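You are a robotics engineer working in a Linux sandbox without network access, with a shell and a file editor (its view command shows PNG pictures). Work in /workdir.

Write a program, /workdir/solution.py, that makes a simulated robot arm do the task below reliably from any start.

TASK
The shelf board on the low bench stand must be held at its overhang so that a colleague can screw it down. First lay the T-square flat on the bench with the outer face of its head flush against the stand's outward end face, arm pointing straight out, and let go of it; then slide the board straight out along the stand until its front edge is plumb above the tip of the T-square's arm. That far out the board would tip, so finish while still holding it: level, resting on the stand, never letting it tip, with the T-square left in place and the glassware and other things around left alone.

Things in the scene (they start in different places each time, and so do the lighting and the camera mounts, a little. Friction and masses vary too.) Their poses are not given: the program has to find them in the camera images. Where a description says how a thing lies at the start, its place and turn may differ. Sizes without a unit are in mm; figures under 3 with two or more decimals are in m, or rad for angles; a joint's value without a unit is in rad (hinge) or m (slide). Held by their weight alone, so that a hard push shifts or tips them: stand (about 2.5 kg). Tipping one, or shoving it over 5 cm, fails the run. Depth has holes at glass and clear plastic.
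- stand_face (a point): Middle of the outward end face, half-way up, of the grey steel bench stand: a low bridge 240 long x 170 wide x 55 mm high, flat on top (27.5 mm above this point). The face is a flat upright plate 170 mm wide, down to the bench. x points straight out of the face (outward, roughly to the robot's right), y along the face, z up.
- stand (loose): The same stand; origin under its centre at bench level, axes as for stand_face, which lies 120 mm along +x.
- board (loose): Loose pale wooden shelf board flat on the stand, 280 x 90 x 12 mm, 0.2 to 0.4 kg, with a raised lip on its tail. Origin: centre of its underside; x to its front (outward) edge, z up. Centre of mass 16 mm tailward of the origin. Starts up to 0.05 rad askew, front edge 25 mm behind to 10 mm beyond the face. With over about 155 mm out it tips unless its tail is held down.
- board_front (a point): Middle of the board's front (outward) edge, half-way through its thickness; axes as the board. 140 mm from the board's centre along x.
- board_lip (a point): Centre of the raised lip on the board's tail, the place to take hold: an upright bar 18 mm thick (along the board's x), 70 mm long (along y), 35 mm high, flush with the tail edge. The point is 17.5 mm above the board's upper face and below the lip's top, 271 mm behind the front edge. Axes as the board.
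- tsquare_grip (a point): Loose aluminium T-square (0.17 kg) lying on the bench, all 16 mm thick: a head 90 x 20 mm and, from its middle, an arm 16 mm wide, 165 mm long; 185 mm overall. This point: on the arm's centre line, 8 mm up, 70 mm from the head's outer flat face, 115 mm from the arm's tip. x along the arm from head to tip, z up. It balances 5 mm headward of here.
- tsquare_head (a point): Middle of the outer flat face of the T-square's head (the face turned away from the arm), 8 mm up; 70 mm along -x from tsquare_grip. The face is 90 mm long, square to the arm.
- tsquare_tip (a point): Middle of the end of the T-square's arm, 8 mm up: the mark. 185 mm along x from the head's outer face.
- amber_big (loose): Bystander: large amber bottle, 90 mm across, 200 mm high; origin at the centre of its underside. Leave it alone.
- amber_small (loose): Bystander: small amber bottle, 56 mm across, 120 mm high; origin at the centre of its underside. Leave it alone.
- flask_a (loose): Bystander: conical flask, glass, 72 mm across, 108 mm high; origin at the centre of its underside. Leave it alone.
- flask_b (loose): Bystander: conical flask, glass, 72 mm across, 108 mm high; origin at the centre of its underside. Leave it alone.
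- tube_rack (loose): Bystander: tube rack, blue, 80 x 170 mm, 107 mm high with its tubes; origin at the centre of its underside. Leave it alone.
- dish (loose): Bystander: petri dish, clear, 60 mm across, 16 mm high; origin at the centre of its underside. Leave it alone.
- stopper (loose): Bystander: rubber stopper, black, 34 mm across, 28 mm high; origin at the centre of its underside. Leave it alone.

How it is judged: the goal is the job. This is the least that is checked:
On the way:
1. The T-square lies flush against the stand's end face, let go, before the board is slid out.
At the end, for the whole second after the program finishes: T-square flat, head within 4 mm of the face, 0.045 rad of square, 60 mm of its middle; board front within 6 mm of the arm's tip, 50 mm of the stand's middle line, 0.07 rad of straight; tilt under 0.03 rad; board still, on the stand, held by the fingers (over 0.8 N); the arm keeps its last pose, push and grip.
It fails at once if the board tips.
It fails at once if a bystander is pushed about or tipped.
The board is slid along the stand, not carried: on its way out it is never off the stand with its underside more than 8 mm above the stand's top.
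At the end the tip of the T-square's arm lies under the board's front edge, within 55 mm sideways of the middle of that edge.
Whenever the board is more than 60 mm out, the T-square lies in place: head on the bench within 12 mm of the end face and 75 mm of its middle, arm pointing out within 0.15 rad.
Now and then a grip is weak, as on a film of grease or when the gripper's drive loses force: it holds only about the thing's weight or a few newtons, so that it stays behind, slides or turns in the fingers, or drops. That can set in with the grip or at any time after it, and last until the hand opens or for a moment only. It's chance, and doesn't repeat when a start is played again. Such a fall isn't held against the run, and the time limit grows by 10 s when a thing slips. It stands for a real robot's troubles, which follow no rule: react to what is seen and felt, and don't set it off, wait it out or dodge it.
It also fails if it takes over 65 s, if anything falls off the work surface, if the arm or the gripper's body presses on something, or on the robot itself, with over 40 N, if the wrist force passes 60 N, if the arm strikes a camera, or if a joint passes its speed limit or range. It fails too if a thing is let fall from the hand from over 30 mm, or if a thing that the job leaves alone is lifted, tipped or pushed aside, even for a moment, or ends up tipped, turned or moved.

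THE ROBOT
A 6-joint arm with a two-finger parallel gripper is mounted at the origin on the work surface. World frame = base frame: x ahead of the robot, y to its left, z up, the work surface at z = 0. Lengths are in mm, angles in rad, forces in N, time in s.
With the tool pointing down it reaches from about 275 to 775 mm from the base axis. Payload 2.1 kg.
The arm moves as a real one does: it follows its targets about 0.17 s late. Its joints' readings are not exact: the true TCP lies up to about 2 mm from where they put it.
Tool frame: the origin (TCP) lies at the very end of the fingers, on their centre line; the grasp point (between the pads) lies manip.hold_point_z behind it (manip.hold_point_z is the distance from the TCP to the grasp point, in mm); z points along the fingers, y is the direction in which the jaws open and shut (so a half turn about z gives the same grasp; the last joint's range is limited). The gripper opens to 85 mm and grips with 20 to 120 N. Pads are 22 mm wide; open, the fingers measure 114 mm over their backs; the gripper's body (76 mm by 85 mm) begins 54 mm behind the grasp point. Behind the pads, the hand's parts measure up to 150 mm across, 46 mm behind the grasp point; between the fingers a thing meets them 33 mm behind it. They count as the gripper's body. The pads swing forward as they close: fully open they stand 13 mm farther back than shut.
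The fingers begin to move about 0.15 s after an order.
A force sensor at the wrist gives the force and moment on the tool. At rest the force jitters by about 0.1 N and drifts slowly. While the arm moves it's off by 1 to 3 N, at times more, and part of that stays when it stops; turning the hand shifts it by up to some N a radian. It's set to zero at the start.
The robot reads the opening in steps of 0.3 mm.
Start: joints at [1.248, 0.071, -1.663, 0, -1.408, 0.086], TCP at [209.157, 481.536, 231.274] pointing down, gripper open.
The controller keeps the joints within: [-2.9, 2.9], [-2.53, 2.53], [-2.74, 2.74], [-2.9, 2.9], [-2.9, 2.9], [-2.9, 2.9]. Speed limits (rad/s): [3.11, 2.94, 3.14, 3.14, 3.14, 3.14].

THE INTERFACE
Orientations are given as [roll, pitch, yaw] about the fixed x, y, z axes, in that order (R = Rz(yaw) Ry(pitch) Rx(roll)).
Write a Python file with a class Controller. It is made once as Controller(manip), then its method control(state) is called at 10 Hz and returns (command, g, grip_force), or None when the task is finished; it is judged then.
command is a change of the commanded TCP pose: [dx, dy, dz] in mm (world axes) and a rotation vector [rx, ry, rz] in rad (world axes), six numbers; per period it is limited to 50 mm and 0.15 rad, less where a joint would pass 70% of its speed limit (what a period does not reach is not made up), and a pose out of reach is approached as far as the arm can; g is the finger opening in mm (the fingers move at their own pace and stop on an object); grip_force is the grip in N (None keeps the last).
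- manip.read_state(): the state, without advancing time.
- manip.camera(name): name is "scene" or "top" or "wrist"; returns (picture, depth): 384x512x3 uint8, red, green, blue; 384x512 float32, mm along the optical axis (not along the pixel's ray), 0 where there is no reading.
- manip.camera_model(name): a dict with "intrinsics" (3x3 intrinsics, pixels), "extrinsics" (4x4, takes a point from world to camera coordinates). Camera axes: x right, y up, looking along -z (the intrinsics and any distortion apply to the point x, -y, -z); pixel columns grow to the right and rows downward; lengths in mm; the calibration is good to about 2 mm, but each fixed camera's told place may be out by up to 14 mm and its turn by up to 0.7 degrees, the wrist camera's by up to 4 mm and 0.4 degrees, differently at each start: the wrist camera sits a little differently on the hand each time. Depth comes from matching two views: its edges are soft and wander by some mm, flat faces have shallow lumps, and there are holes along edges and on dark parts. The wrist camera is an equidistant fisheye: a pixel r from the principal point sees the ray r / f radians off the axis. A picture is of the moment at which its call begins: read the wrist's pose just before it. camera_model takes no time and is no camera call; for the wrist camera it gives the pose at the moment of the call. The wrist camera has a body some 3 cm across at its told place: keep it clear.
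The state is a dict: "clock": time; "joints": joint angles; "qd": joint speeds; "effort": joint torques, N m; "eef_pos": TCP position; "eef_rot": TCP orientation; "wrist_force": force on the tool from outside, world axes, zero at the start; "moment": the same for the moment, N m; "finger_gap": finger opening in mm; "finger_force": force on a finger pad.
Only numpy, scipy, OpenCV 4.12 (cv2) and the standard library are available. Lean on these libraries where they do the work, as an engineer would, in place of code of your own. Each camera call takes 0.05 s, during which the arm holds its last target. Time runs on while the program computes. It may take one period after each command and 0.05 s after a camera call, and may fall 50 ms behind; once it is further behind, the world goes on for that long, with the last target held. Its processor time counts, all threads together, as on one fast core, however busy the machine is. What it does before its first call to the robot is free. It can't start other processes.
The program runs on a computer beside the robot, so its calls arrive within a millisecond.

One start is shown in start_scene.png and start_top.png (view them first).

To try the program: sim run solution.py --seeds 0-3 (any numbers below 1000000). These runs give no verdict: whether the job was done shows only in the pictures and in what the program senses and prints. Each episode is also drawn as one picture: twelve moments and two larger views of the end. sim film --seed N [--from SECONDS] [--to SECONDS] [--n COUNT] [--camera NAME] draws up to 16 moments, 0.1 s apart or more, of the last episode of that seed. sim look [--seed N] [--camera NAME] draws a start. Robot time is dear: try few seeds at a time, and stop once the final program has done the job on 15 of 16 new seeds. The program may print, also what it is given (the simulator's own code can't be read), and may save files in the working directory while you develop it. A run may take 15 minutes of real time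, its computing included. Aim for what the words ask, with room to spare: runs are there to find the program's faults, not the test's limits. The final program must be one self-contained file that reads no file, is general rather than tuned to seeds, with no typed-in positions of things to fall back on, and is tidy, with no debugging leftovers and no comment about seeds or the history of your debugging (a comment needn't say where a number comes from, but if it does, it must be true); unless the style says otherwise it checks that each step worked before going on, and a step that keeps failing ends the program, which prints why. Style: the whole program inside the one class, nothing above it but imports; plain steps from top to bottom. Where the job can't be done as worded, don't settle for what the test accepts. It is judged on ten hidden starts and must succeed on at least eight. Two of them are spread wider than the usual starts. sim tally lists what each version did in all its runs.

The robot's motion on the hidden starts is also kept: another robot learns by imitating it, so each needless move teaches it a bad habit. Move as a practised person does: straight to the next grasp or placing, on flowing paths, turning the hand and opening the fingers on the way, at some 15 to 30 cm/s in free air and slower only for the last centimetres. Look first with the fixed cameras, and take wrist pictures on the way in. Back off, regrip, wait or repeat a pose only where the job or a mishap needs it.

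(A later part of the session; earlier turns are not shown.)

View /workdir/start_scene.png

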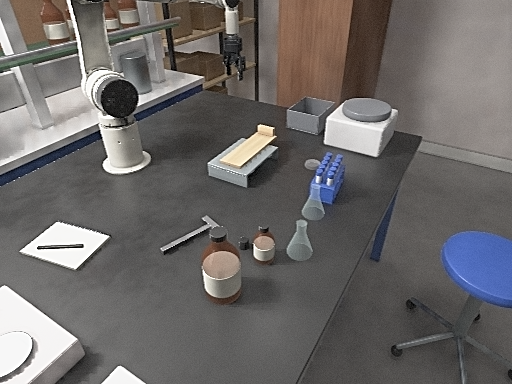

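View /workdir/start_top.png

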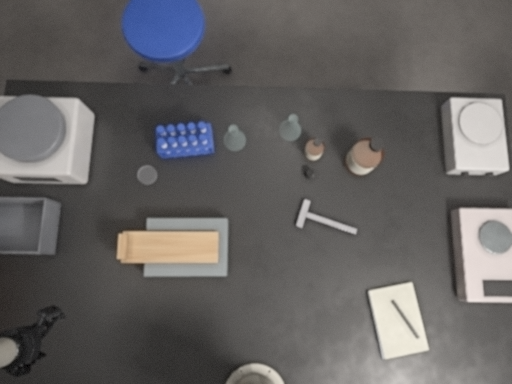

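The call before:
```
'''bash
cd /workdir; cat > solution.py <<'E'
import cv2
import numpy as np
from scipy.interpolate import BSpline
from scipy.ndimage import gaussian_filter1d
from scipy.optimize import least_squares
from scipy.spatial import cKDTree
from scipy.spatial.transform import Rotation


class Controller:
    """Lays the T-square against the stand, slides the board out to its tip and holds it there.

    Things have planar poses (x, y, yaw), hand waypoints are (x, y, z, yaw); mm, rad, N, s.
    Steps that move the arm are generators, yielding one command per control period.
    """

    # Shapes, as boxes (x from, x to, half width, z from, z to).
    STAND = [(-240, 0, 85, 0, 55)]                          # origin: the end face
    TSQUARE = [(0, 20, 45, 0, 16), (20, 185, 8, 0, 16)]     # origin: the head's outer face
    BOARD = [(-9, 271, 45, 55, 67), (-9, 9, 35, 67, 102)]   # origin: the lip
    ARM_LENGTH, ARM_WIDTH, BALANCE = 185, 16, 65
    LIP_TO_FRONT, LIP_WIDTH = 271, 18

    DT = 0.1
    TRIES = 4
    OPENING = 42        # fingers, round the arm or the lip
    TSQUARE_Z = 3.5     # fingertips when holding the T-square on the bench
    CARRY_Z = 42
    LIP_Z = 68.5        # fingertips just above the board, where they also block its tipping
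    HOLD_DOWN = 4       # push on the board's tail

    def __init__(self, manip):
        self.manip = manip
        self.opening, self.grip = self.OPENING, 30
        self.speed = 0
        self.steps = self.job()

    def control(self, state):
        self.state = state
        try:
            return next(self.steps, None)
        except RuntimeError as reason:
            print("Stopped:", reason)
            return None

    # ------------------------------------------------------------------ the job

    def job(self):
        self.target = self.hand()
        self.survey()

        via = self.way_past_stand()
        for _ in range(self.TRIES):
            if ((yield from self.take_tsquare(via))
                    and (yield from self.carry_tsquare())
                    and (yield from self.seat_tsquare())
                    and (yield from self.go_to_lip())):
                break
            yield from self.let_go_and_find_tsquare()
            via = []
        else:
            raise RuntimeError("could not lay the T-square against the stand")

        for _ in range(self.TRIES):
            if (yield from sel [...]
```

View /workdir/a.png

```text
seed 0: ran (24.87 s, 0.27 s of it while the program computed)
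  peaks (forces smoothed over 0.04 s; joint_speed as a share of its limit): {'wrist_N': 12.04, 'joint_speed': 0.42}
  printed:
    10.7 s: the T-square is not seen to lie flush and square
    Done: holding the board at its overhang.
    /workdir/log/r3.pkl tip [184.73   0.61   0.  ] miss [-0.57 -0.78 -0.  ] F [-0.13  1.28 -0.15] h 69.0 plan ((-160, -70), 0)
1 run
2.4 #1 spot_stand S  590.0  -55.0 -1.821 ->  576.2  -53.4 -1.821 (34, 42, 76)
2.4 #1 spot_stand B  668.8  209.4 -1.796 ->  655.4  202.8 -1.800 (43, 44, 87)
3.4 #2 spot_tsquare T  541.2 -263.4 -2.742 ->  542.3 -269.6 -2.768 (36, 31, 67)
3.8 #3 spot_tsquare T  542.3 -269.6 -2.768 ->  542.6 -269.7 -2.773 (42, 118, 160)
5.9 #4 spot_in_hand T  562.7 -153.2  4.090 ->  564.8 -154.3  4.091 (36, 33, 69)
5.9 #4 spot_in_hand S  576.2  -53.4 -1.821 -> None (11, 4, 15)
6.4 #5 spot_in_hand T  572.0  -76.4 -1.844 ->  571.8  -76.5 -1.841 (36, 34, 70)
6.4 #5 spot_in_hand S  576.2  -53.4 -1.821 ->  578.3  -52.0 -1.824 (33, 22, 55)
8.8 #6 spot_placing S  578.3  -52.0 -1.824 ->  578.1  -51.4 -1.824 (34, 50, 84)
8.8 #6 spot_placing T  578.9  -50.7 -1.824 -> None (13, 88, 101)
8.9 #7 spot_placing S  578.3  -52.0 -1.824 ->  577.9  -51.5 -1.824 (34, 64, 98)
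8.9 #7 spot_placing T  578.9  -50.7 -1.824 -> None (2, 96, 98)
9.1 #8 spot_placing S  578.3  -52.0 -1.824 ->  577.8  -51.6 -1.825 (35, 81, 116)
9.1 #8 spot_placing T  578.9  -50.7 -1.824 -> None (0, 49, 49)
9.2 #9 spot_placing S  578.3  -52.0 -1.824 ->  577.3  -51.7 -1.826 (35, 98, 133)
9.2 #9 spot_placing T  578.9  -50.7 -1.824 -> None (0, 48, 48)
9.4 #10 spot_placing S  578.3  -52.0 -1.824 ->  576.9  -51.8 -1.826 (27, 119, 146)
9.4 #10 spot_placing T  578.9  -50.7 -1.824 -> None (0, 34, 34)
9.5 #11 spot_placing S  578.3  -52.0 -1.824 ->  576.5  -52.3 -1.825 (30, 127, 158)
9.5 #11 spot_placing T  578.9  -50.7 -1.824 -> None (0, 8, 8)
9.7 #12 spot_placing S  578.3  -52.0 -1.824 ->  576.2  -52.2 -1.824 (49, 126, 175)
9.7 #12 spot_placing T  578.9  -50.7 -1.824 -> None (4, 6, 10)
9.8 #13 spot_placing S  578.3  -52.0 -1.824 ->  575.8  -52.1 -1.824 (57, 129, 186)
9.8 #13 spot_placing T  578.9  -50.7 -1.824 -> None (0, 0, 0)
10.0 #14 spot_placing S  578.3  -52.0 -1.824 ->  575.6  -52.0 -1.822 (70, 142, 212)
10.0 #14 spot_placing T  578.9  -50.7 -1.824 -> None (0, 0, 0)
10.1 #15 spot_placing S  578.3  -52.0 -1.824 ->  575.1  -51.9 -1.822 (48, 142, 190)
10.1 #15 spot_placing T  578.9  -50.7 -1.824 -> None (0, 0, 0)
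10.3 #16 spot_placing S  578.3  -52.0 -1.824 ->  574.7  -51.6 -1.823 (44, 133, 177)
10.3 #16 spot_placing T  578.9  -50.7 -1.824 -> None (0, 0, 0)
10.4 #17 spot_placing S  578.3  -52.0 -1.824 ->  574.4  -51.5 -1.823 (42, 122, 165)
10.4 #17 spot_placing T  578.9  -50.7 -1.824 -> None (6, 44, 50)
10.6 #18 spot_placing S  578.3  -52.0 -1.824 ->  574.1  -51.3 -1.822 (44, 111, 155)
10.6 #18 spot_placing T  578.9  -50.7 -1.824 -> None (0, 43, 43)
12.8 #20 spot_tsquare T  583.9  -55.7 -1.862 ->  578.8  -51.2 -1.822 (42, 115, 157)
13.1 #21 spot_tsquare T  578.8  -51.2 -1.822 ->  578.9  -51.3 -1.824 (42, 115, 157)
15.6 #22 spot_in_hand T  497.4 -110.7  4.458 ->  500.0 -110.9  4.461 (36, 35, 71)
15.6 #22 spot_in_hand S  578.3  -52.0 -1.824 -> None (0, 0, 0)
16.1 #23 spot_in_hand T  569.1  -71.2 -1.822 ->  569.1  -71.2 -1.822 (36, 36, 72)
16.1 #23 spot_in_hand S  578.3  -52.0 -1.824 ->  578.3  -51.3 -1.824 (32, 23, 55)
18.5 #24 spot_placing S  578.3  -51.3 -1.824 ->  578.3  -50.6 -1.825 (34, 50, 84)
18.5 #24 spot_placing T  579.0  -50.0 -1.823 ->  578.9  -50.5 -1.824 (22, 89, 111)
19.8 #25 spot_board S  578.3  -50.6 -1.825 ->  574.1  -50.4 -1.822 (28, 107, 135)
19.8 #25 spot_board B  655.4  202.8 -1.800 ->  654.0  205.3 -1.799 (101, 55, 170)
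20.2 #26 spot_board S  574.1  -50.4 -1.822 ->  573.0  -49.9 -1.823 (33, 36, 69)
20.2 #26 spot_board B  654.0  205.3 -1.799 ->  653.3  205.9 -1.799 (67, 84, 151)
21.9 #27 spot_overhang S  573.0  -49.9 -1.823 ->  573.2  -50.0 -1.822 (58, 84, 142)
21.9 #27 spot_overhang B  635.9  155.1 -1.805 ->  635.6  153.5 -1.806 (23, 42, 67)
22.8 #28 spot_overhang S  573.2  -50.0 -1.822 ->  573.9  -50.3 -1.821 (93, 79, 172)
22.8 #28 spot_overhang B  606.7   68.6 -1.818 ->  606.4   68.6 -1.816 (22, 41, 65)
23.5 #29 spot_overhang S  573.9  -50.3 -1.821 ->  574.2  -50.2 -1.820 (99, 79, 178)
23.5 #29 spot_overhang B  595.6   33.9 -1.820 ->  595.8   33.9 -1.821 (24, 43, 67)
3.09 [ 482.7 -203.7  168.3] [ 483.0 -136.0  189.8] 0.582 [0.8 2.5 0.7] g41.9 f0.0 take_tsquare/glide
3.19 [ 482.2 -229.3  157.8] [ 482.9 -162.7  182.6] 0.550 [ 0.2 -1.3  0.8] g41.9 f0.0 take_tsquare/glide
3.29 [ 481.8 -253.9  144.9] [ 482.5 -189.1  174.5] 0.519 [ 0.9 -0.5 -0.4] g41.9 f0.0 take_tsquare/glide
3.39 [ 481.8 -276.4  129.5] [ 482.1 -215.0  164.8] 0.487 [-0.7 -0.9  0.8] g41.9 f0.0 take_tsquare/glide
3.54 [ 481.7 -291.3  107.0] [ 480.7 -247.6  148.6] 0.446 [ 1.1 -0.7 -2.3] g41.9 f0.0 take_tsquare/glide
3.64 [ 481.7 -292.7   81.8] [ 481.4 -265.4  137.9] 0.421 [-0.7 -0.6 -1.4] g41.9 f0.0 take_tsquare/glide
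3.74 [ 481.8 -293.0   59.8] [ 481.7 -282.1  120.1] 0.395 [ 0.2 -2.0  0.3] g41.9 f0.0 take_tsquare/glide
3.84 [ 481.9 -293.1   41.2] [ 481.5 -290.8   97.1] 0.381 [ 1.6 -0.6  0.6] g41.9 f0.0 take_tsquare/glide
3.99 [ 482.0 -293.1   26.2] [ 480.6 -293.2   67.0] 0.374 [-0.1  0.9  0.4] g41.9 f0.0 take_tsquare/glide
4.09 [ 482.0 -293.1   14.7] [ 481.9 -293.9   52.6] 0.372 [ 0.9 -0.9  0.5] g41.9 f0.0 take_tsquare/glide
4.19 [ 482.0 -293.1    6.9] [ 482.0 -293.9   37.0] 0.370 [ 1.4 -1.7  0.1] g41.9 f0.0 take_tsquare/glide
4.29 [ 482.0 -293.1    3.5] [ 481.7 -293.6   22.8] 0.369 [ 0.1 -0.2 -0.4] g41.9 f0.0 take_tsquare/glide
4.39 [ 482.0 -293.1    3.5] [ 481.6 -293.3   12.6] 0.369 [-0.3  0.3 -0.8] g41.9 f0.0 take_tsquare/arrive
4.49 [ 482.0 -293.1    3.5] [ 481.7 -293.1    6.8] 0.369 [ 0.7  0.2 -0.6] g41.9 f0.0 take_tsquare/close_on
4.59 [ 482.0 -293.1    3.5] [ 482.0 -293.1    4.8] 0.369 [ 0.8 -0.3 -0.4] g41.9 f0.0 take_tsquare/close_on
4.69 [ 482.0 -293.1    3.5] [ 482.4 -293.2    4.6] 0.369 [ 0.3 -0.6  0.1] g36.2 f0.0 take_tsquare/close_on
4.79 [ 482.0 -293.1    3.5] [ 482.5 -293.2    4.5] 0.369 [ 0.3 -0.6 -0.0] g21.1 f0.0 take_tsquare/close_on
4.89 [ 482.1 -292.9    9.5] [ 482.5 -293.2    4.5] 0.369 [-0.2  0.2 11.8] g15.1 f32.5 carry_tsquare/glide
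4.99 [ 483.2 -290.7   21.0] [ 482.5 -293.2    4.5] 0.369 [ 1.6 -1.4  3.4] g15.1 f31.5 carry_tsquare/glide
5.09 [ 487.3 -282.3   34.2] [ 481.4 -292.4    6.5] 0.371 [ 0.0 -0.4 -3.3] g15.1 f30.8 carry_tsquare/glide
5.19 [ 493.8 -269.0   40.8] [ 481.4 -290.5   14.3] 0.383 [-0.6 -2.7 -2.9] g15.1 f30.8 carry_tsquare/glide
5.29 [ 500.7 -254.8   42.0] [ 485.3 -285.5   26.9] 0.422 [ 1.0 -2.0 -2.2] g15.1 f30.9 carry_tsquare/glide
5.39 [ 507.6 -240.6   42.0] [ 491.4 -275.6   37.0] 0.490 [-0.4  0.5 -2.3] g15.1 f30.9 carry_tsquare/glide
5.49 [ 514.5 -226.4   42.0] [ 498.1 -262.6   41.7] 0.575 [-0.1 -1.4 -0.2] g15.1 f30.9 carry_tsquare/glide
5.59 [ 521.4 -212.2   42.0] [ 504.9 -248.5   43.0] 0.667 [-1.2  0.7 -0.5] g15.1 f30.9 carry_tsquare/glide
5.69 [ 528.4 -198.0   42.0] [ 511.4 -234.2   43.0] 0.760 [0.7 0.1 0.0] g15.1 f30.9 carry_tsquare/glide
5.79 [ 535.3 -183.8   42.0] [ 518.2 -220.0   43.5] 0.854 [ 0.6 -1.9 -0.7] g15.1 f30.9 carry_tsquare/glide
5.89 [ 541.1 -168.7   39.9] [ 525.3 -205.8   43.8] 0.949 [ 0.0 -2.1 -0.3] g15.1 f30.9 carry_tsquare/glide
6.04 [ 546.8 -153.6   33.9] [ 534.2 -187.0   43.5] 1.069 [ 1.0 -0.4 -1.0] g15.1 f30.9 carry_tsquare/glide
6.14 [ 550.9 -141.6   25.6] [ 538.7 -175.6   42.3] 1.141 [-1.4  0.0 -0.9] g15.1 f30.9 carry_tsquare/glide
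6.24 [ 553.5 -133.1   17.3] [ 544.3 -161.8   38.5] 1.212 [-1.5 -0.3 -0.9] g15.1 f30.9 carry_tsquare/glide
6.34 [ 554.9 -127.7   10.7] [ 549.0 -148.6   31.8] 1.265 [-0.9 -0.1 -0.9] g15.1 f30.9 carry_tsquare/glide
6.44 [ 556.5 -124.6    7.5] [ 552.4 -138.3   23.3] 1.297 [-0.8  0.6 -2.7] g15.1 f30.9 carry_tsquare/glide
6.59 [ 557.4 -121.8    6.7] [ 554.7 -129.4   13.2] 1.316 [-0.7  0.1 -2.7] g15.1 f30.9 seat_tsquare/glide
6.69 [ 558.3 -119.1    6.0] [ 555.6 -126.5    9.8] 1.316 [ 0.8  0.4 -1.5] g15.1 f30.9 seat_tsquare/glide
6.79 [ 559.2 -116.3    5.2] [ 556.2 -123.6    7.6] 1.316 [-0.7 -0.2 -2.1] g15.1 f30.9 seat_tsquare/glide
6.89 [ 559.5 -115.5    5.0] [ 557.4 -120.8    6.7] 1.315 [-0.3 -0.1 -0.8] g15.1 f30.9 seat_tsquare/glide
6.99 [ 559.7 -114.7    5.0] [ 558.6 -118.0    6.1] 1.315 [-0.1  0.2 -1.5] g15.1 f30.9 seat_tsquare/feel
7.09 [ 559.9 -114.0    5.0] [ 559.2 -116.1    5.6] 1.315 [-0.8  0.5 -1.7] g15.1 f30.9 seat_tsquare/feel
7.19 [ 560.1 -113.2    5.0] [ 559.5 -115.2    5.3] 1.314 [-0.3  0.3 -1.3] g15.1 f30.9 seat_tsquare/feel
7.29 [ 560.3 -112.4    5.0] [ 559.8 -114.4    5.3] 1.314 [-0.5  0.3 -2.1] g15.1 f30.9 seat_tsquare/feel
7.39 [ 560.5 -111.6    5.0] [ 560.0 -113.6    5.3] 1.314 [-0.4  0.1 -1.3] g15.1 f30.9 seat_tsquare/feel
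7.49 [ 560.2 -112.8    5.0] [ 560.2 -113.3    5.3] 1.314 [-1.6 -6.0 -1.8] g15.1 f30.9 seat_tsquare/feel
7.59 [ 560.2 -112.8    4.0] [ 560.2 -112.8    5.2] 1.314 [-1.5 -5.0 -1.5] g15.1 f30.9 seat_tsquare/feel
7.69 [ 560.2 -112.8    3.0] [ 560.2 -112.8    5.2] 1.314 [-1.0 -4.5 -1.3] g15.1 f30.9 seat_tsquare/feel
7.79 [ 560.2 -112.8    3.0] [ 560.3 -112.8    4.8] 1.314 [-1.3 -4.7 -1.2] g15.1 f31.0 seat_tsquare/feel
7.89 [ 560.2 -112.8    4.0] [ 560.5 -112.8    4.5] 1.314 [-3.9 -4.4  7.7] g15.1 f32.0 seat_tsquare/feel
7.99 [ 560.2 -112.8    4.0] [ 560.5 -112.8    4.5] 1.315 [-4.7 -4.7  9.5] g15.1 f32.3 seat_tsquare/release
8.09 [ 560.2 -112.8    4.0] [ 560.5 -112.8    4.5] 1.315 [-4.7 -4.4  9.7] g15.1 f32.3 seat_tsquare/release
8.19 [ 560.2 -112.8    4.0] [ 560.7 -112.6    4.4] 1.314 [ 0.2 -0.0  0.6] g21.1 f0.0 seat_tsquare/release
8.29 [ 560.2 -112.7   10.0] [ 560.7 -112.6    4.4] 1.314 [-0.1  0.2 -0.3] g35.8 f0.0 go_to_lip/glide
8.39 [ 560.4 -112.0   22.0] [ 560.7 -112.5    4.5] 1.314 [-0.1 -0.2 -0.1] g41.9 f0.0 go_to_lip/glide
8.49 [ 561.2 -109.4   39.7] [ 559.5 -112.4    7.0] 1.314 [-0.3  0.2 -0.4] g41.9 f0.0 go_to_lip/glide
8.59 [ 563.2 -102.9   62.3] [ 559.4 -112.1   15.9] 1.310 [-0.4 -0.2 -1.8] g41.9 f0.0 go_to_lip/glide
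8.69 [566.6 -91.5  84.2] [ 560.6 -110.4   31.4] 1.299 [-0.7 -0.8 -0.9] g41.9 f0.0 go_to_lip/glide
8.79 [571.2 -76.4 102.4] [ 562.7 -105.7   51.4] 1.275 [ 1.3 -0.2 -0.5] g41.9 f0.0 go_to_lip/glide
8.94 [576.5 -58.7 116.8] [567.5 -93.9  80.3] 1.220 [-1.9 -1.3 -0.3] g41.9 f0.0 go_to_lip/glide
9.09 [582.3 -39.4 127.6] [571.4 -79.5  99.7] 1.150 [-1.4 -1.6  0.9] g41.9 f0.0 go_to_lip/glide
9.24 [588.4 -19.2 135.5] [576.4 -62.4 114.9] 1.067 [ 0.0  0.0 -0.9] g41.9 f0.0 go_to_lip/glide
9.39 [594.7   1.6 141.2] [582.0 -43.5 126.6] 0.975 [-1.6 -0.8  0.7] g41.9 f0.0 go_to_lip/glide
9.54 [601.1  22.6 145.0] [588.2 -23.5 136.1] 0.878 [ 0.6 -0.4 -1.8] g41.9 f0.0 go_to_lip/glide
9.69 [607.4  43.8 147.4] [594.3  -2.8 142.3] 0.778 [ 0.9 -0.8 -0.2] g41.9 f0.0 go_to_lip/glide
9.84 [613.9  65.0 149.0] [600.5  18.1 146.5] 0.675 [0.2 0.1 0.8] g41.9 f0.0 go_to_lip/glide
9.99 [620.3  86.2 150.4] [606.9  39.3 149.3] 0.572 [-1.1  1.7 -1.5] g41.9 f0.0 go_to_lip/glide
10.14 [626.7 107.5 151.5] [613.2  60.5 151.1] 0.468 [ 0.9  0.6 -1.9] g41.9 f0.0 go_to_lip/glide
10.29 [633.1 128.7 152.1] [619.6  81.7 152.6] 0.364 [ 0.4 -1.3  0.3] g41.9 f0.0 go_to_lip/glide
10.44 [639.5 150.0 152.3] [626.0 103.0 153.8] 0.261 [-0.2  1.1 -0.1] g41.9 f0.0 go_to_lip/glide
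10.59 [636.0 137.1 153.4] [632.4 124.3 154.6] 0.157 [ 0.7 -0.7  0.5] g41.9 f0.0 go_to_lip/glide
10.74 [634.5 132.2 152.9] [638.2 144.0 154.4] 0.072 [1.7 0.1 0.5] g41.9 f0.0 let_go_and_find_tsquare/glide
10.84 [631.7 122.4 152.0] [637.0 142.6 153.5] 0.082 [ 0.6 -0.8 -0.9] g41.9 f0.0 let_go_and_find_tsquare/glide
10.94 [627.4 107.7 150.7] [635.1 135.4 154.0] 0.105 [ 1.2 -1.1 -0.7] g41.9 f0.0 let_go_and_find_tsquare/glide
11.04 [622.1  89.7 149.0] [633.1 126.9 153.9] 0.145 [ 1.5 -0.8  0.5] g41.9 f0.0 let_go_and_find_tsquare/glide
11.14 [616.8  71.7 147.3] [629.6 114.9 152.7] 0.205 [-0.9  0.0  0.4] g41.9 f0.0 let_go_and_find_tsquare/glide
11.24 [611.6  53.8 145.6] [625.0  99.1 151.3] 0.281 [ 0.4  0.8 -0.2] g41.9 f0.0 let_go_and_find_tsquare/glide
11.34 [606.3  35.8 143.9] [620.0  81.6 149.9] 0.364 [ 0.0  0.1 -0.6] g41.9 f0.0 let_go_and_find_tsquare/glide
11.44 [601.1  17.8 142.3] [614.9  63.7 148.4] 0.450 [ 0.5 -1.9 -2.6] g41.9 f0.0 let_go_and_find_tsquare/glide
11.54 [595.8  -0.2 140.6] [609.6  45.7 146.7] 0.537 [ 0.6 -1.7 -2.1] g41.9 f0.0 let_go_and_find_tsquare/glide
11.64 [590.6 -18.2 138.9] [604.4  27.7 145.1] 0.625 [ 0.5 -1.4  2.7] g41.9 f0.0 let_go_and_find_tsquare/glide
11.74 [585.3 -36.1 137.2] [599.1   9.8 143.4] 0.713 [ 1.3 -3.1  0.2] g41.9 f0.0 let_go_and_find_tsquare/glide
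11.84 [580.1 -54.1 135.6] [593.9  -8.2 141.7] 0.801 [-0.6 -1.3  0.4] g41.9 f0.0 let_go_and_find_tsquare/glide
11.94 [574.9 -71.6 133.9] [588.6 -26.2 140.0] 0.888 [ 2.0 -0.6 -0.5] g41.9 f0.0 let_go_and_find_tsquare/glide
12.04 [570.7 -86.2 132.6] [583.4 -44.1 138.3] 0.976 [-0.4 -0.3 -1.0] g41.9 f0.0 let_go_and_find_tsquare/glide
12.14 [567.3 -97.8 131.5] [578.2 -61.7 136.7] 1.061 [ 1.0 -0.5 -1.0] g41.9 f0.0 let_go_and_find_tsquare/glide
12.24 [ 564.8 -106.4  130.7] [573.5 -77.6 135.2] 1.137 [ 0.1  1.0 -0.5] g41.9 f0.0 let_go_and_find_tsquare/glide
12.34 [ 563.1 -112.0  130.2] [569.6 -90.9 133.9] 1.200 [-0.1  0.9  0.3] g41.9 f0.0 let_go_and_find_tsquare/glide
12.44 [ 562.6 -113.7  130.0] [ 566.5 -101.2  132.9] 1.250 [-1.4  0.8  0.6] g41.9 f0.0 let_go_and_find_tsquare/glide
12.54 [ 562.8 -114.0  124.0] [ 564.3 -108.4  132.2] 1.285 [-0.2  0.9  0.3] g41.9 f0.0 take_tsquare/glide
12.77 [ 562.9 -114.2  112.0] [ 563.1 -113.3  131.3] 1.314 [-0.4  0.3  0.4] g41.9 f0.0 take_tsquare/glide
12.92 [ 562.9 -114.3   94.0] [ 563.3 -113.4  126.0] 1.316 [-0.4 -0.4  0.1] g41.9 f0.0 take_tsquare/glide
13.02 [ 562.8 -114.3   70.0] [ 563.7 -113.7  117.7] 1.315 [ 0.6 -1.3  0.2] g41.9 f0.0 take_tsquare/glide
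13.12 [ 562.8 -114.3   49.6] [ 563.7 -113.9  102.8] 1.315 [-1.3  1.0  1.1] g41.9 f0.0 take_tsquare/glide
13.27 [ 562.7 -114.3   32.8] [ 562.3 -113.9   75.0] 1.316 [-1.8  1.2 -0.6] g41.9 f0.0 take_tsquare/glide
13.37 [ 562.6 -114.3   19.6] [ 563.0 -114.0   59.4] 1.316 [ 0.1  0.6 -0.5] g41.9 f0.0 take_tsquare/glide
13.47 [ 562.6 -114.3   10.1] [ 562.8 -114.0   42.5] 1.317 [-1.4  0.6  0.8] g41.9 f0.0 take_tsquare/glide
13.57 [ 562.6 -114.2    4.3] [ 562.4 -113.9   27.3] 1.317 [-0.9  0.6 -0.8] g41.9 f0.0 take_tsquare/glide
13.67 [ 562.6 -114.2    3.5] [ 562.3 -113.9   15.9] 1.318 [-0.1  0.2 -0.4] g41.9 f0.0 take_tsquare/glide
13.77 [ 562.6 -114.2    3.5] [ 562.4 -113.9    8.5] 1.318 [-0.5  0.1  0.5] g41.9 f0.0 take_tsquare/arrive
13.87 [ 562.6 -114.2    3.5] [ 562.5 -114.0    5.2] 1.318 [-0.8  0.2  0.2] g41.9 f0.0 take_tsquare/close_on
13.97 [ 562.6 -114.2    3.5] [ 562.9 -114.1    4.6] 1.318 [-1.0  0.3  0.5] g41.9 f0.0 take_tsquare/close_on
14.07 [ 562.6 -114.2    3.5] [ 563.1 -114.1    4.5] 1.318 [-0.6  0.6  0.1] g36.2 f0.0 take_tsquare/close_on
14.17 [ 562.6 -114.2    3.5] [ 563.0 -114.1    4.3] 1.318 [-0.3  0.9  1.7] g21.1 f1.0 take_tsquare/close_on
14.27 [ 562.1 -114.5    9.5] [ 563.1 -114.2    4.3] 1.318 [-1.6  2.2 11.7] g15.1 f32.6 carry_tsquare/glide
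14.37 [ 557.6 -116.9   20.2] [ 563.1 -114.2    4.3] 1.318 [-0.0  0.8  1.5] g15.1 f31.3 carry_tsquare/glide
14.47 [ 545.0 -123.6   30.9] [ 561.4 -114.3    6.3] 1.318 [ 0.2  0.3 -2.0] g15.1 f30.9 carry_tsquare/glide
14.57 [ 528.2 -132.5   37.2] [ 558.2 -115.9   13.9] 1.319 [ 0.6 -0.2 -1.8] g15.1 f30.9 carry_tsquare/glide
14.67 [ 510.8 -141.7   40.4] [ 550.2 -120.5   24.6] 1.319 [ 0.2  0.4 -1.3] g15.1 f30.9 carry_tsquare/glide
14.77 [ 493.2 -151.1   41.7] [ 537.1 -128.0   33.4] 1.319 [0.2 1.1 0.3] g15.1 f30.9 carry_tsquare/glide
14.87 [ 475.5 -160.5   42.0] [ 520.9 -136.9   38.9] 1.319 [-0.9 -0.7 -3.3] g15.1 f30.9 carry_tsquare/glide
14.97 [ 458.0 -170.1   42.0] [ 503.2 -146.1   41.7] 1.318 [-1.0  0.3 -0.7] g15.1 f30.9 carry_tsquare/glide
15.07 [ 441.1 -180.8   42.0] [ 485.6 -155.5   42.7] 1.318 [-0.7  0.8 -0.6] g15.1 f30.9 carry_tsquare/glide
15.17 [ 452.8 -182.4   42.0] [ 468.0 -165.1   43.0] 1.318 [-1.5  1.7 -1.6] g15.1 f30.9 carry_tsquare/glide
15.27 [ 471.9 -176.5   42.0] [ 452.4 -174.7   43.4] 1.316 [-2.3 -0.2 -2.4] g15.1 f30.9 carry_tsquare/glide
15.37 [ 490.8 -169.8   41.7] [ 452.1 -180.4   44.6] 1.314 [-1.8 -1.2 -2.0] g15.1 f30.9 carry_tsquare/glide
15.47 [ 509.3 -162.5   40.0] [ 465.0 -179.2   44.0] 1.315 [-1.0 -0.4 -1.8] g15.1 f30.9 carry_tsquare/glide
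15.57 [ 525.8 -154.1   36.4] [ 481.6 -173.6   42.2] 1.317 [ 0.2 -0.8 -1.7] g15.1 f30.9 carry_tsquare/glide
15.72 [ 540.3 -145.0   30.3] [ 504.8 -164.1   39.4] 1.319 [ 0.3  0.2 -0.7] g15.1 f30.9 carry_tsquare/glide
15.82 [ 549.9 -136.7   22.7] [ 518.1 -158.0   37.4] 1.317 [-0.2 -0.2 -1.3] g15.1 f30.9 carry_tsquare/glide
15.92 [ 555.0 -130.1   15.2] [ 532.4 -149.9   33.2] 1.317 [ 1.2  0.6 -2.5] g15.1 f30.9 carry_tsquare/glide
16.02 [ 557.0 -125.6    9.3] [ 543.7 -141.4   26.1] 1.317 [-0.5 -0.5 -1.7] g15.1 f30.9 carry_tsquare/glide
16.12 [ 557.3 -123.9    7.5] [ 550.7 -133.8   18.4] 1.317 [ 0.8  0.3 -1.4] g15.1 f30.9 carry_tsquare/glide
16.27 [ 558.0 -121.1    6.7] [ 555.3 -126.8   10.7] 1.317 [-0.1 -0.4 -1.9] g15.1 f30.9 seat_tsquare/glide
16.37 [ 558.7 -118.3    5.9] [ 556.7 -125.0    9.1] 1.316 [-0.6 -0.8 -1.6] g15.1 f30.9 seat_tsquare/glide
16.47 [ 559.4 -115.5    5.1] [ 557.8 -122.8    8.2] 1.315 [-0.7 -0.1 -1.5] g15.1 f30.9 seat_tsquare/glide
16.57 [ 559.5 -115.3    5.0] [ 558.5 -120.1    7.2] 1.315 [-0.3  0.3 -1.7] g15.1 f30.9 seat_tsquare/glide
16.67 [ 559.7 -114.6    5.0] [ 559.2 -117.2    6.2] 1.316 [-0.5  0.7 -1.5] g15.1 f30.9 seat_tsquare/feel
16.77 [ 559.9 -113.8    5.0] [ 559.4 -115.7    5.5] 1.316 [-0.7  0.1 -2.0] g15.1 f30.9 seat_tsquare/feel
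16.87 [ 560.1 -113.0    5.0] [ 559.6 -114.9    5.4] 1.316 [-0.1  0.1 -1.9] g15.1 f30.9 seat_tsquare/feel
16.97 [ 560.3 -112.2    5.0] [ 559.9 -114.2    5.4] 1.315 [-0.5 -0.5 -2.0] g15.1 f30.9 seat_tsquare/feel
17.07 [ 560.5 -111.5    5.0] [ 560.1 -113.4    5.3] 1.315 [-0.2 -0.4 -1.7] g15.1 f30.9 seat_tsquare/feel
17.17 [ 560.2 -112.6    5.0] [ 560.1 -113.1    5.3] 1.315 [-1.7 -5.5 -0.7] g15.1 f31.0 seat_tsquare/feel
17.27 [ 560.2 -112.6    4.0] [ 560.3 -112.6    5.3] 1.315 [-1.9 -5.1 -1.1] g15.1 f31.0 seat_tsquare/feel
17.37 [ 560.2 -112.6    3.0] [ 560.3 -112.5    5.3] 1.315 [-1.6 -5.1 -1.0] g15.1 f31.0 seat_tsquare/feel
17.47 [ 560.2 -112.6    3.0] [ 560.3 -112.5    4.9] 1.315 [-1.7 -5.9 -0.9] g15.1 f31.1 seat_tsquare/feel
17.57 [ 560.2 -112.6    3.8] [ 560.4 -112.6    4.3] 1.316 [-5.8 -3.6 12.3] g15.1 f32.8 seat_tsquare/feel
17.67 [ 560.2 -112.6    3.8] [ 560.5 -112.6    4.3] 1.316 [-4.4 -5.1  7.7] g15.1 f32.1 seat_tsquare/release
17.77 [ 560.2 -112.6    3.8] [ 560.5 -112.6    4.3] 1.316 [-4.5 -5.0  7.5] g15.1 f32.1 seat_tsquare/release
17.87 [ 560.2 -112.6    3.8] [ 560.7 -112.4    4.3] 1.315 [-0.3 -0.6 -0.1] g21.1 f0.0 seat_tsquare/release
17.97 [ 560.2 -112.5    9.8] [ 560.7 -112.4    4.2] 1.316 [-0.6 -0.2 -0.5] g35.8 f0.0 go_to_lip/glide
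18.07 [ 560.4 -111.8   21.8] [ 560.7 -112.4    4.3] 1.316 [-0.3  0.2 -0.5] g41.9 f0.0 go_to_lip/glide
18.17 [ 561.2 -109.3   39.5] [ 559.5 -112.2    6.8] 1.315 [-0.4 -0.1 -1.7] g41.9 f0.0 go_to_lip/glide
18.27 [ 563.2 -102.7   62.1] [ 559.4 -111.9   15.7] 1.312 [-0.5 -0.5 -1.5] g41.9 f0.0 go_to_lip/glide
18.37 [566.6 -91.4  84.0] [ 560.6 -110.2   31.1] 1.301 [-0.0 -0.6  1.3] g41.9 f0.0 go_to_lip/glide
18.47 [571.1 -76.4 102.3] [ 562.7 -105.5   51.2] 1.276 [-0.2 -0.1 -1.8] g41.9 f0.0 go_to_lip/glide
18.62 [576.5 -58.7 116.7] [567.5 -93.8  80.1] 1.222 [-0.7  1.5  0.2] g41.9 f0.0 go_to_lip/glide
18.72 [582.3 -39.4 127.5] [569.9 -83.3  94.6] 1.166 [ 0.1 -0.1 -0.1] g41.9 f0.0 go_to_lip/glide
18.82 [588.4 -19.2 135.4] [574.7 -68.1 109.6] 1.092 [-0.6  3.2  0.4] g41.9 f0.0 go_to_lip/glide
18.92 [594.7   1.6 141.1] [580.3 -50.0 122.4] 1.005 [1.2 0.5 0.3] g41.9 f0.0 go_to_lip/glide
19.02 [601.0  22.6 145.0] [586.3 -30.4 132.7] 0.911 [ 0.1 -1.6 -1.1] g41.9 f0.0 go_to_lip/glide
19.12 [607.4  43.7 147.4] [592.5 -10.0 140.2] 0.812 [-1.5 -1.1  1.7] g41.9 f0.0 go_to_lip/glide
19.22 [613.8  64.9 149.0] [598.7  10.8 145.1] 0.711 [-1.5  0.2  2.3] g41.9 f0.0 go_to_lip/glide
19.32 [620.2  86.2 150.4] [604.9  31.9 148.4] 0.608 [-0.3 -1.5 -0.6] g41.9 f0.0 go_to_lip/glide
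19.42 [626.6 107.4 151.4] [611.2  53.0 150.6] 0.505 [ 0.2 -0.2 -1.0] g41.9 f0.0 go_to_lip/glide
19.52 [633.1 128.6 152.1] [617.6  74.2 152.2] 0.401 [ 0.6 -1.2  1.0] g41.9 f0.0 go_to_lip/glide
19.62 [639.5 149.9 152.3] [624.0  95.5 153.5] 0.297 [ 1.1  0.2 -0.9] g41.9 f0.0 go_to_lip/glide
19.72 [645.9 171.1 151.4] [630.4 116.7 154.5] 0.193 [-1.0 -1.1 -0.1] g41.9 f0.0 go_to_lip/glide
19.82 [651.4 192.8 148.3] [636.8 138.0 154.9] 0.089 [-0.5 -1.8  0.8] g41.9 f0.0 go_to_lip/glide
19.97 [654.3 204.7 133.6] [644.8 166.1 153.6] -0.042 [ 0.7 -2.5  0.3] g41.9 f0.0 go_to_lip/glide
20.07 [654.1 205.0 113.6] [649.5 182.2 151.8] -0.122 [ 1.9 -0.9 -1.2] g41.9 f0.0 go_to_lip/glide
20.17 [653.7 205.4  97.1] [653.2 196.9 142.9] -0.183 [ 1.3 -1.5  1.2] g41.9 f0.0 go_to_lip/glide
20.32 [653.5 205.6  84.2] [654.2 204.6 120.4] -0.218 [ 1.5 -0.4 -0.3] g41.9 f0.0 go_to_lip/glide
20.42 [653.4 205.7  74.8] [654.6 205.2 107.5] -0.226 [ 1.3 -0.5  0.0] g41.9 f0.0 go_to_lip/glide
20.52 [653.3 205.8  69.2] [654.2 205.2  93.6] -0.228 [-0.4 -1.4  0.1] g41.9 f0.0 go_to_lip/glide
20.62 [653.3 205.8  68.5] [653.6 205.4  81.7] -0.229 [ 1.6 -1.0 -1.0] g41.9 f0.0 go_to_lip/glide
20.72 [653.3 205.8  68.5] [653.3 205.6  73.7] -0.229 [ 0.6 -1.3 -1.3] g41.9 f0.0 go_to_lip/arrive
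20.82 [653.3 205.8  68.5] [653.3 205.8  70.3] -0.229 [ 0.4 -1.0 -0.2] g41.9 f0.0 close_on
20.92 [653.3 205.8  68.5] [653.5 206.0  69.6] -0.229 [ 0.2 -0.9 -0.1] g41.9 f0.0 close_on
21.02 [653.3 205.8  68.5] [653.6 206.1  69.5] -0.229 [ 0.4 -0.8  0.2] g36.2 f0.0 close_on
21.12 [653.3 205.8  68.5] [653.6 206.1  69.3] -0.229 [ 0.6 -0.6 -0.2] g21.1 f0.0 close_on
21.22 [651.4 200.1  68.5] [653.7 206.2  69.4] -0.229 [ 0.7 -1.3  8.2] g17.4 f41.4 slide_board/glide
21.32 [647.9 189.7  68.5] [653.7 206.2  69.4] -0.229 [0.8 0.7 9.6] g17.4 f41.7 slide_board/glide
21.42 [644.3 179.3  68.6] [652.9 204.1  69.3] -0.227 [ 2.1  3.7 12.3] g17.4 f41.9 slide_board/glide
21.52 [640.8 168.9  68.7] [650.2 196.8  69.4] -0.228 [1.1 2.1 9.7] g17.4 f41.7 slide_board/glide
21.62 [637.3 158.5  68.8] [646.9 186.8  69.4] -0.230 [1.4 2.1 7.5] g17.4 f41.4 slide_board/glide
21.72 [633.8 148.0  68.9] [643.4 176.3  69.4] -0.232 [1.3 1.2 7.0] g17.4 f41.2 slide_board/glide
21.82 [630.2 137.6  69.0] [639.9 165.8  69.4] -0.233 [2.8 1.7 6.1] g17.4 f41.1 slide_board/glide
21.92 [626.7 127.2  69.1] [636.3 155.4  69.4] -0.235 [1.4 1.6 7.2] g17.4 f41.0 slide_board/glide
22.07 [623.2 116.8  69.2] [631.5 141.4  69.4] -0.237 [1.7 0.6 5.4] g17.4 f40.7 slide_board/glide
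22.17 [619.7 106.4  69.3] [628.9 133.3  69.4] -0.237 [1.3 1.9 5.5] g17.4 f41.2 slide_board/glide
22.27 [616.2  95.9  69.4] [625.5 123.5  69.4] -0.238 [1.3 1.2 5.7] g17.4 f40.9 slide_board/glide
22.37 [612.7  85.5  69.5] [622.0 113.0  69.4] -0.240 [1.1 2.5 3.7] g17.4 f40.8 slide_board/glide
22.47 [609.1  75.1  69.6] [618.3 102.3  69.4] -0.242 [0.2 0.9 2.4] g17.4 f40.6 slide_board/glide
22.57 [605.6  64.7  69.6] [614.6  91.5  69.4] -0.243 [0.6 0.1 2.2] g17.4 f40.4 slide_board/glide
22.67 [602.1  54.3  69.6] [611.0  80.9  69.4] -0.245 [ 1.0 -0.3  0.4] g17.4 f40.2 slide_board/glide
22.77 [599.1  44.0  69.6] [607.4  70.5  69.4] -0.246 [ 0.5 -0.7  0.1] g17.4 f40.1 slide_board/glide
22.92 [597.1  37.3  69.6] [602.9  56.8  69.6] -0.249 [ 0.4 -0.5 -1.9] g17.4 f39.7 slide_board/glide
23.02 [596.5  35.1  69.5] [600.6  49.2  69.5] -0.249 [-0.3  0.1 -1.8] g17.4 f40.0 slide_board/glide
23.12 [596.5  35.1  69.4] [598.3  41.8  69.6] -0.251 [ 0.2 -0.7 -2.8] g17.4 f39.7 slide_board
23.22 [596.5  35.1  69.2] [597.1  37.2  69.7] -0.252 [ 0.2 -0.8 -2.9] g17.4 f39.7 slide_board
23.32 [596.5  35.1  69.1] [596.8  35.8  69.6] -0.252 [ 0.6 -0.6 -3.1] g17.4 f39.7 slide_board
23.42 [596.5  35.1  69.0] [596.7  35.7  69.5] -0.251 [ 0.3 -0.1 -1.3] g17.4 f40.1 slide_board
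23.52 [596.5  35.1  69.0] [596.7  35.7  69.4] -0.251 [ 0.2  0.3 -0.4] g17.4 f40.2
```

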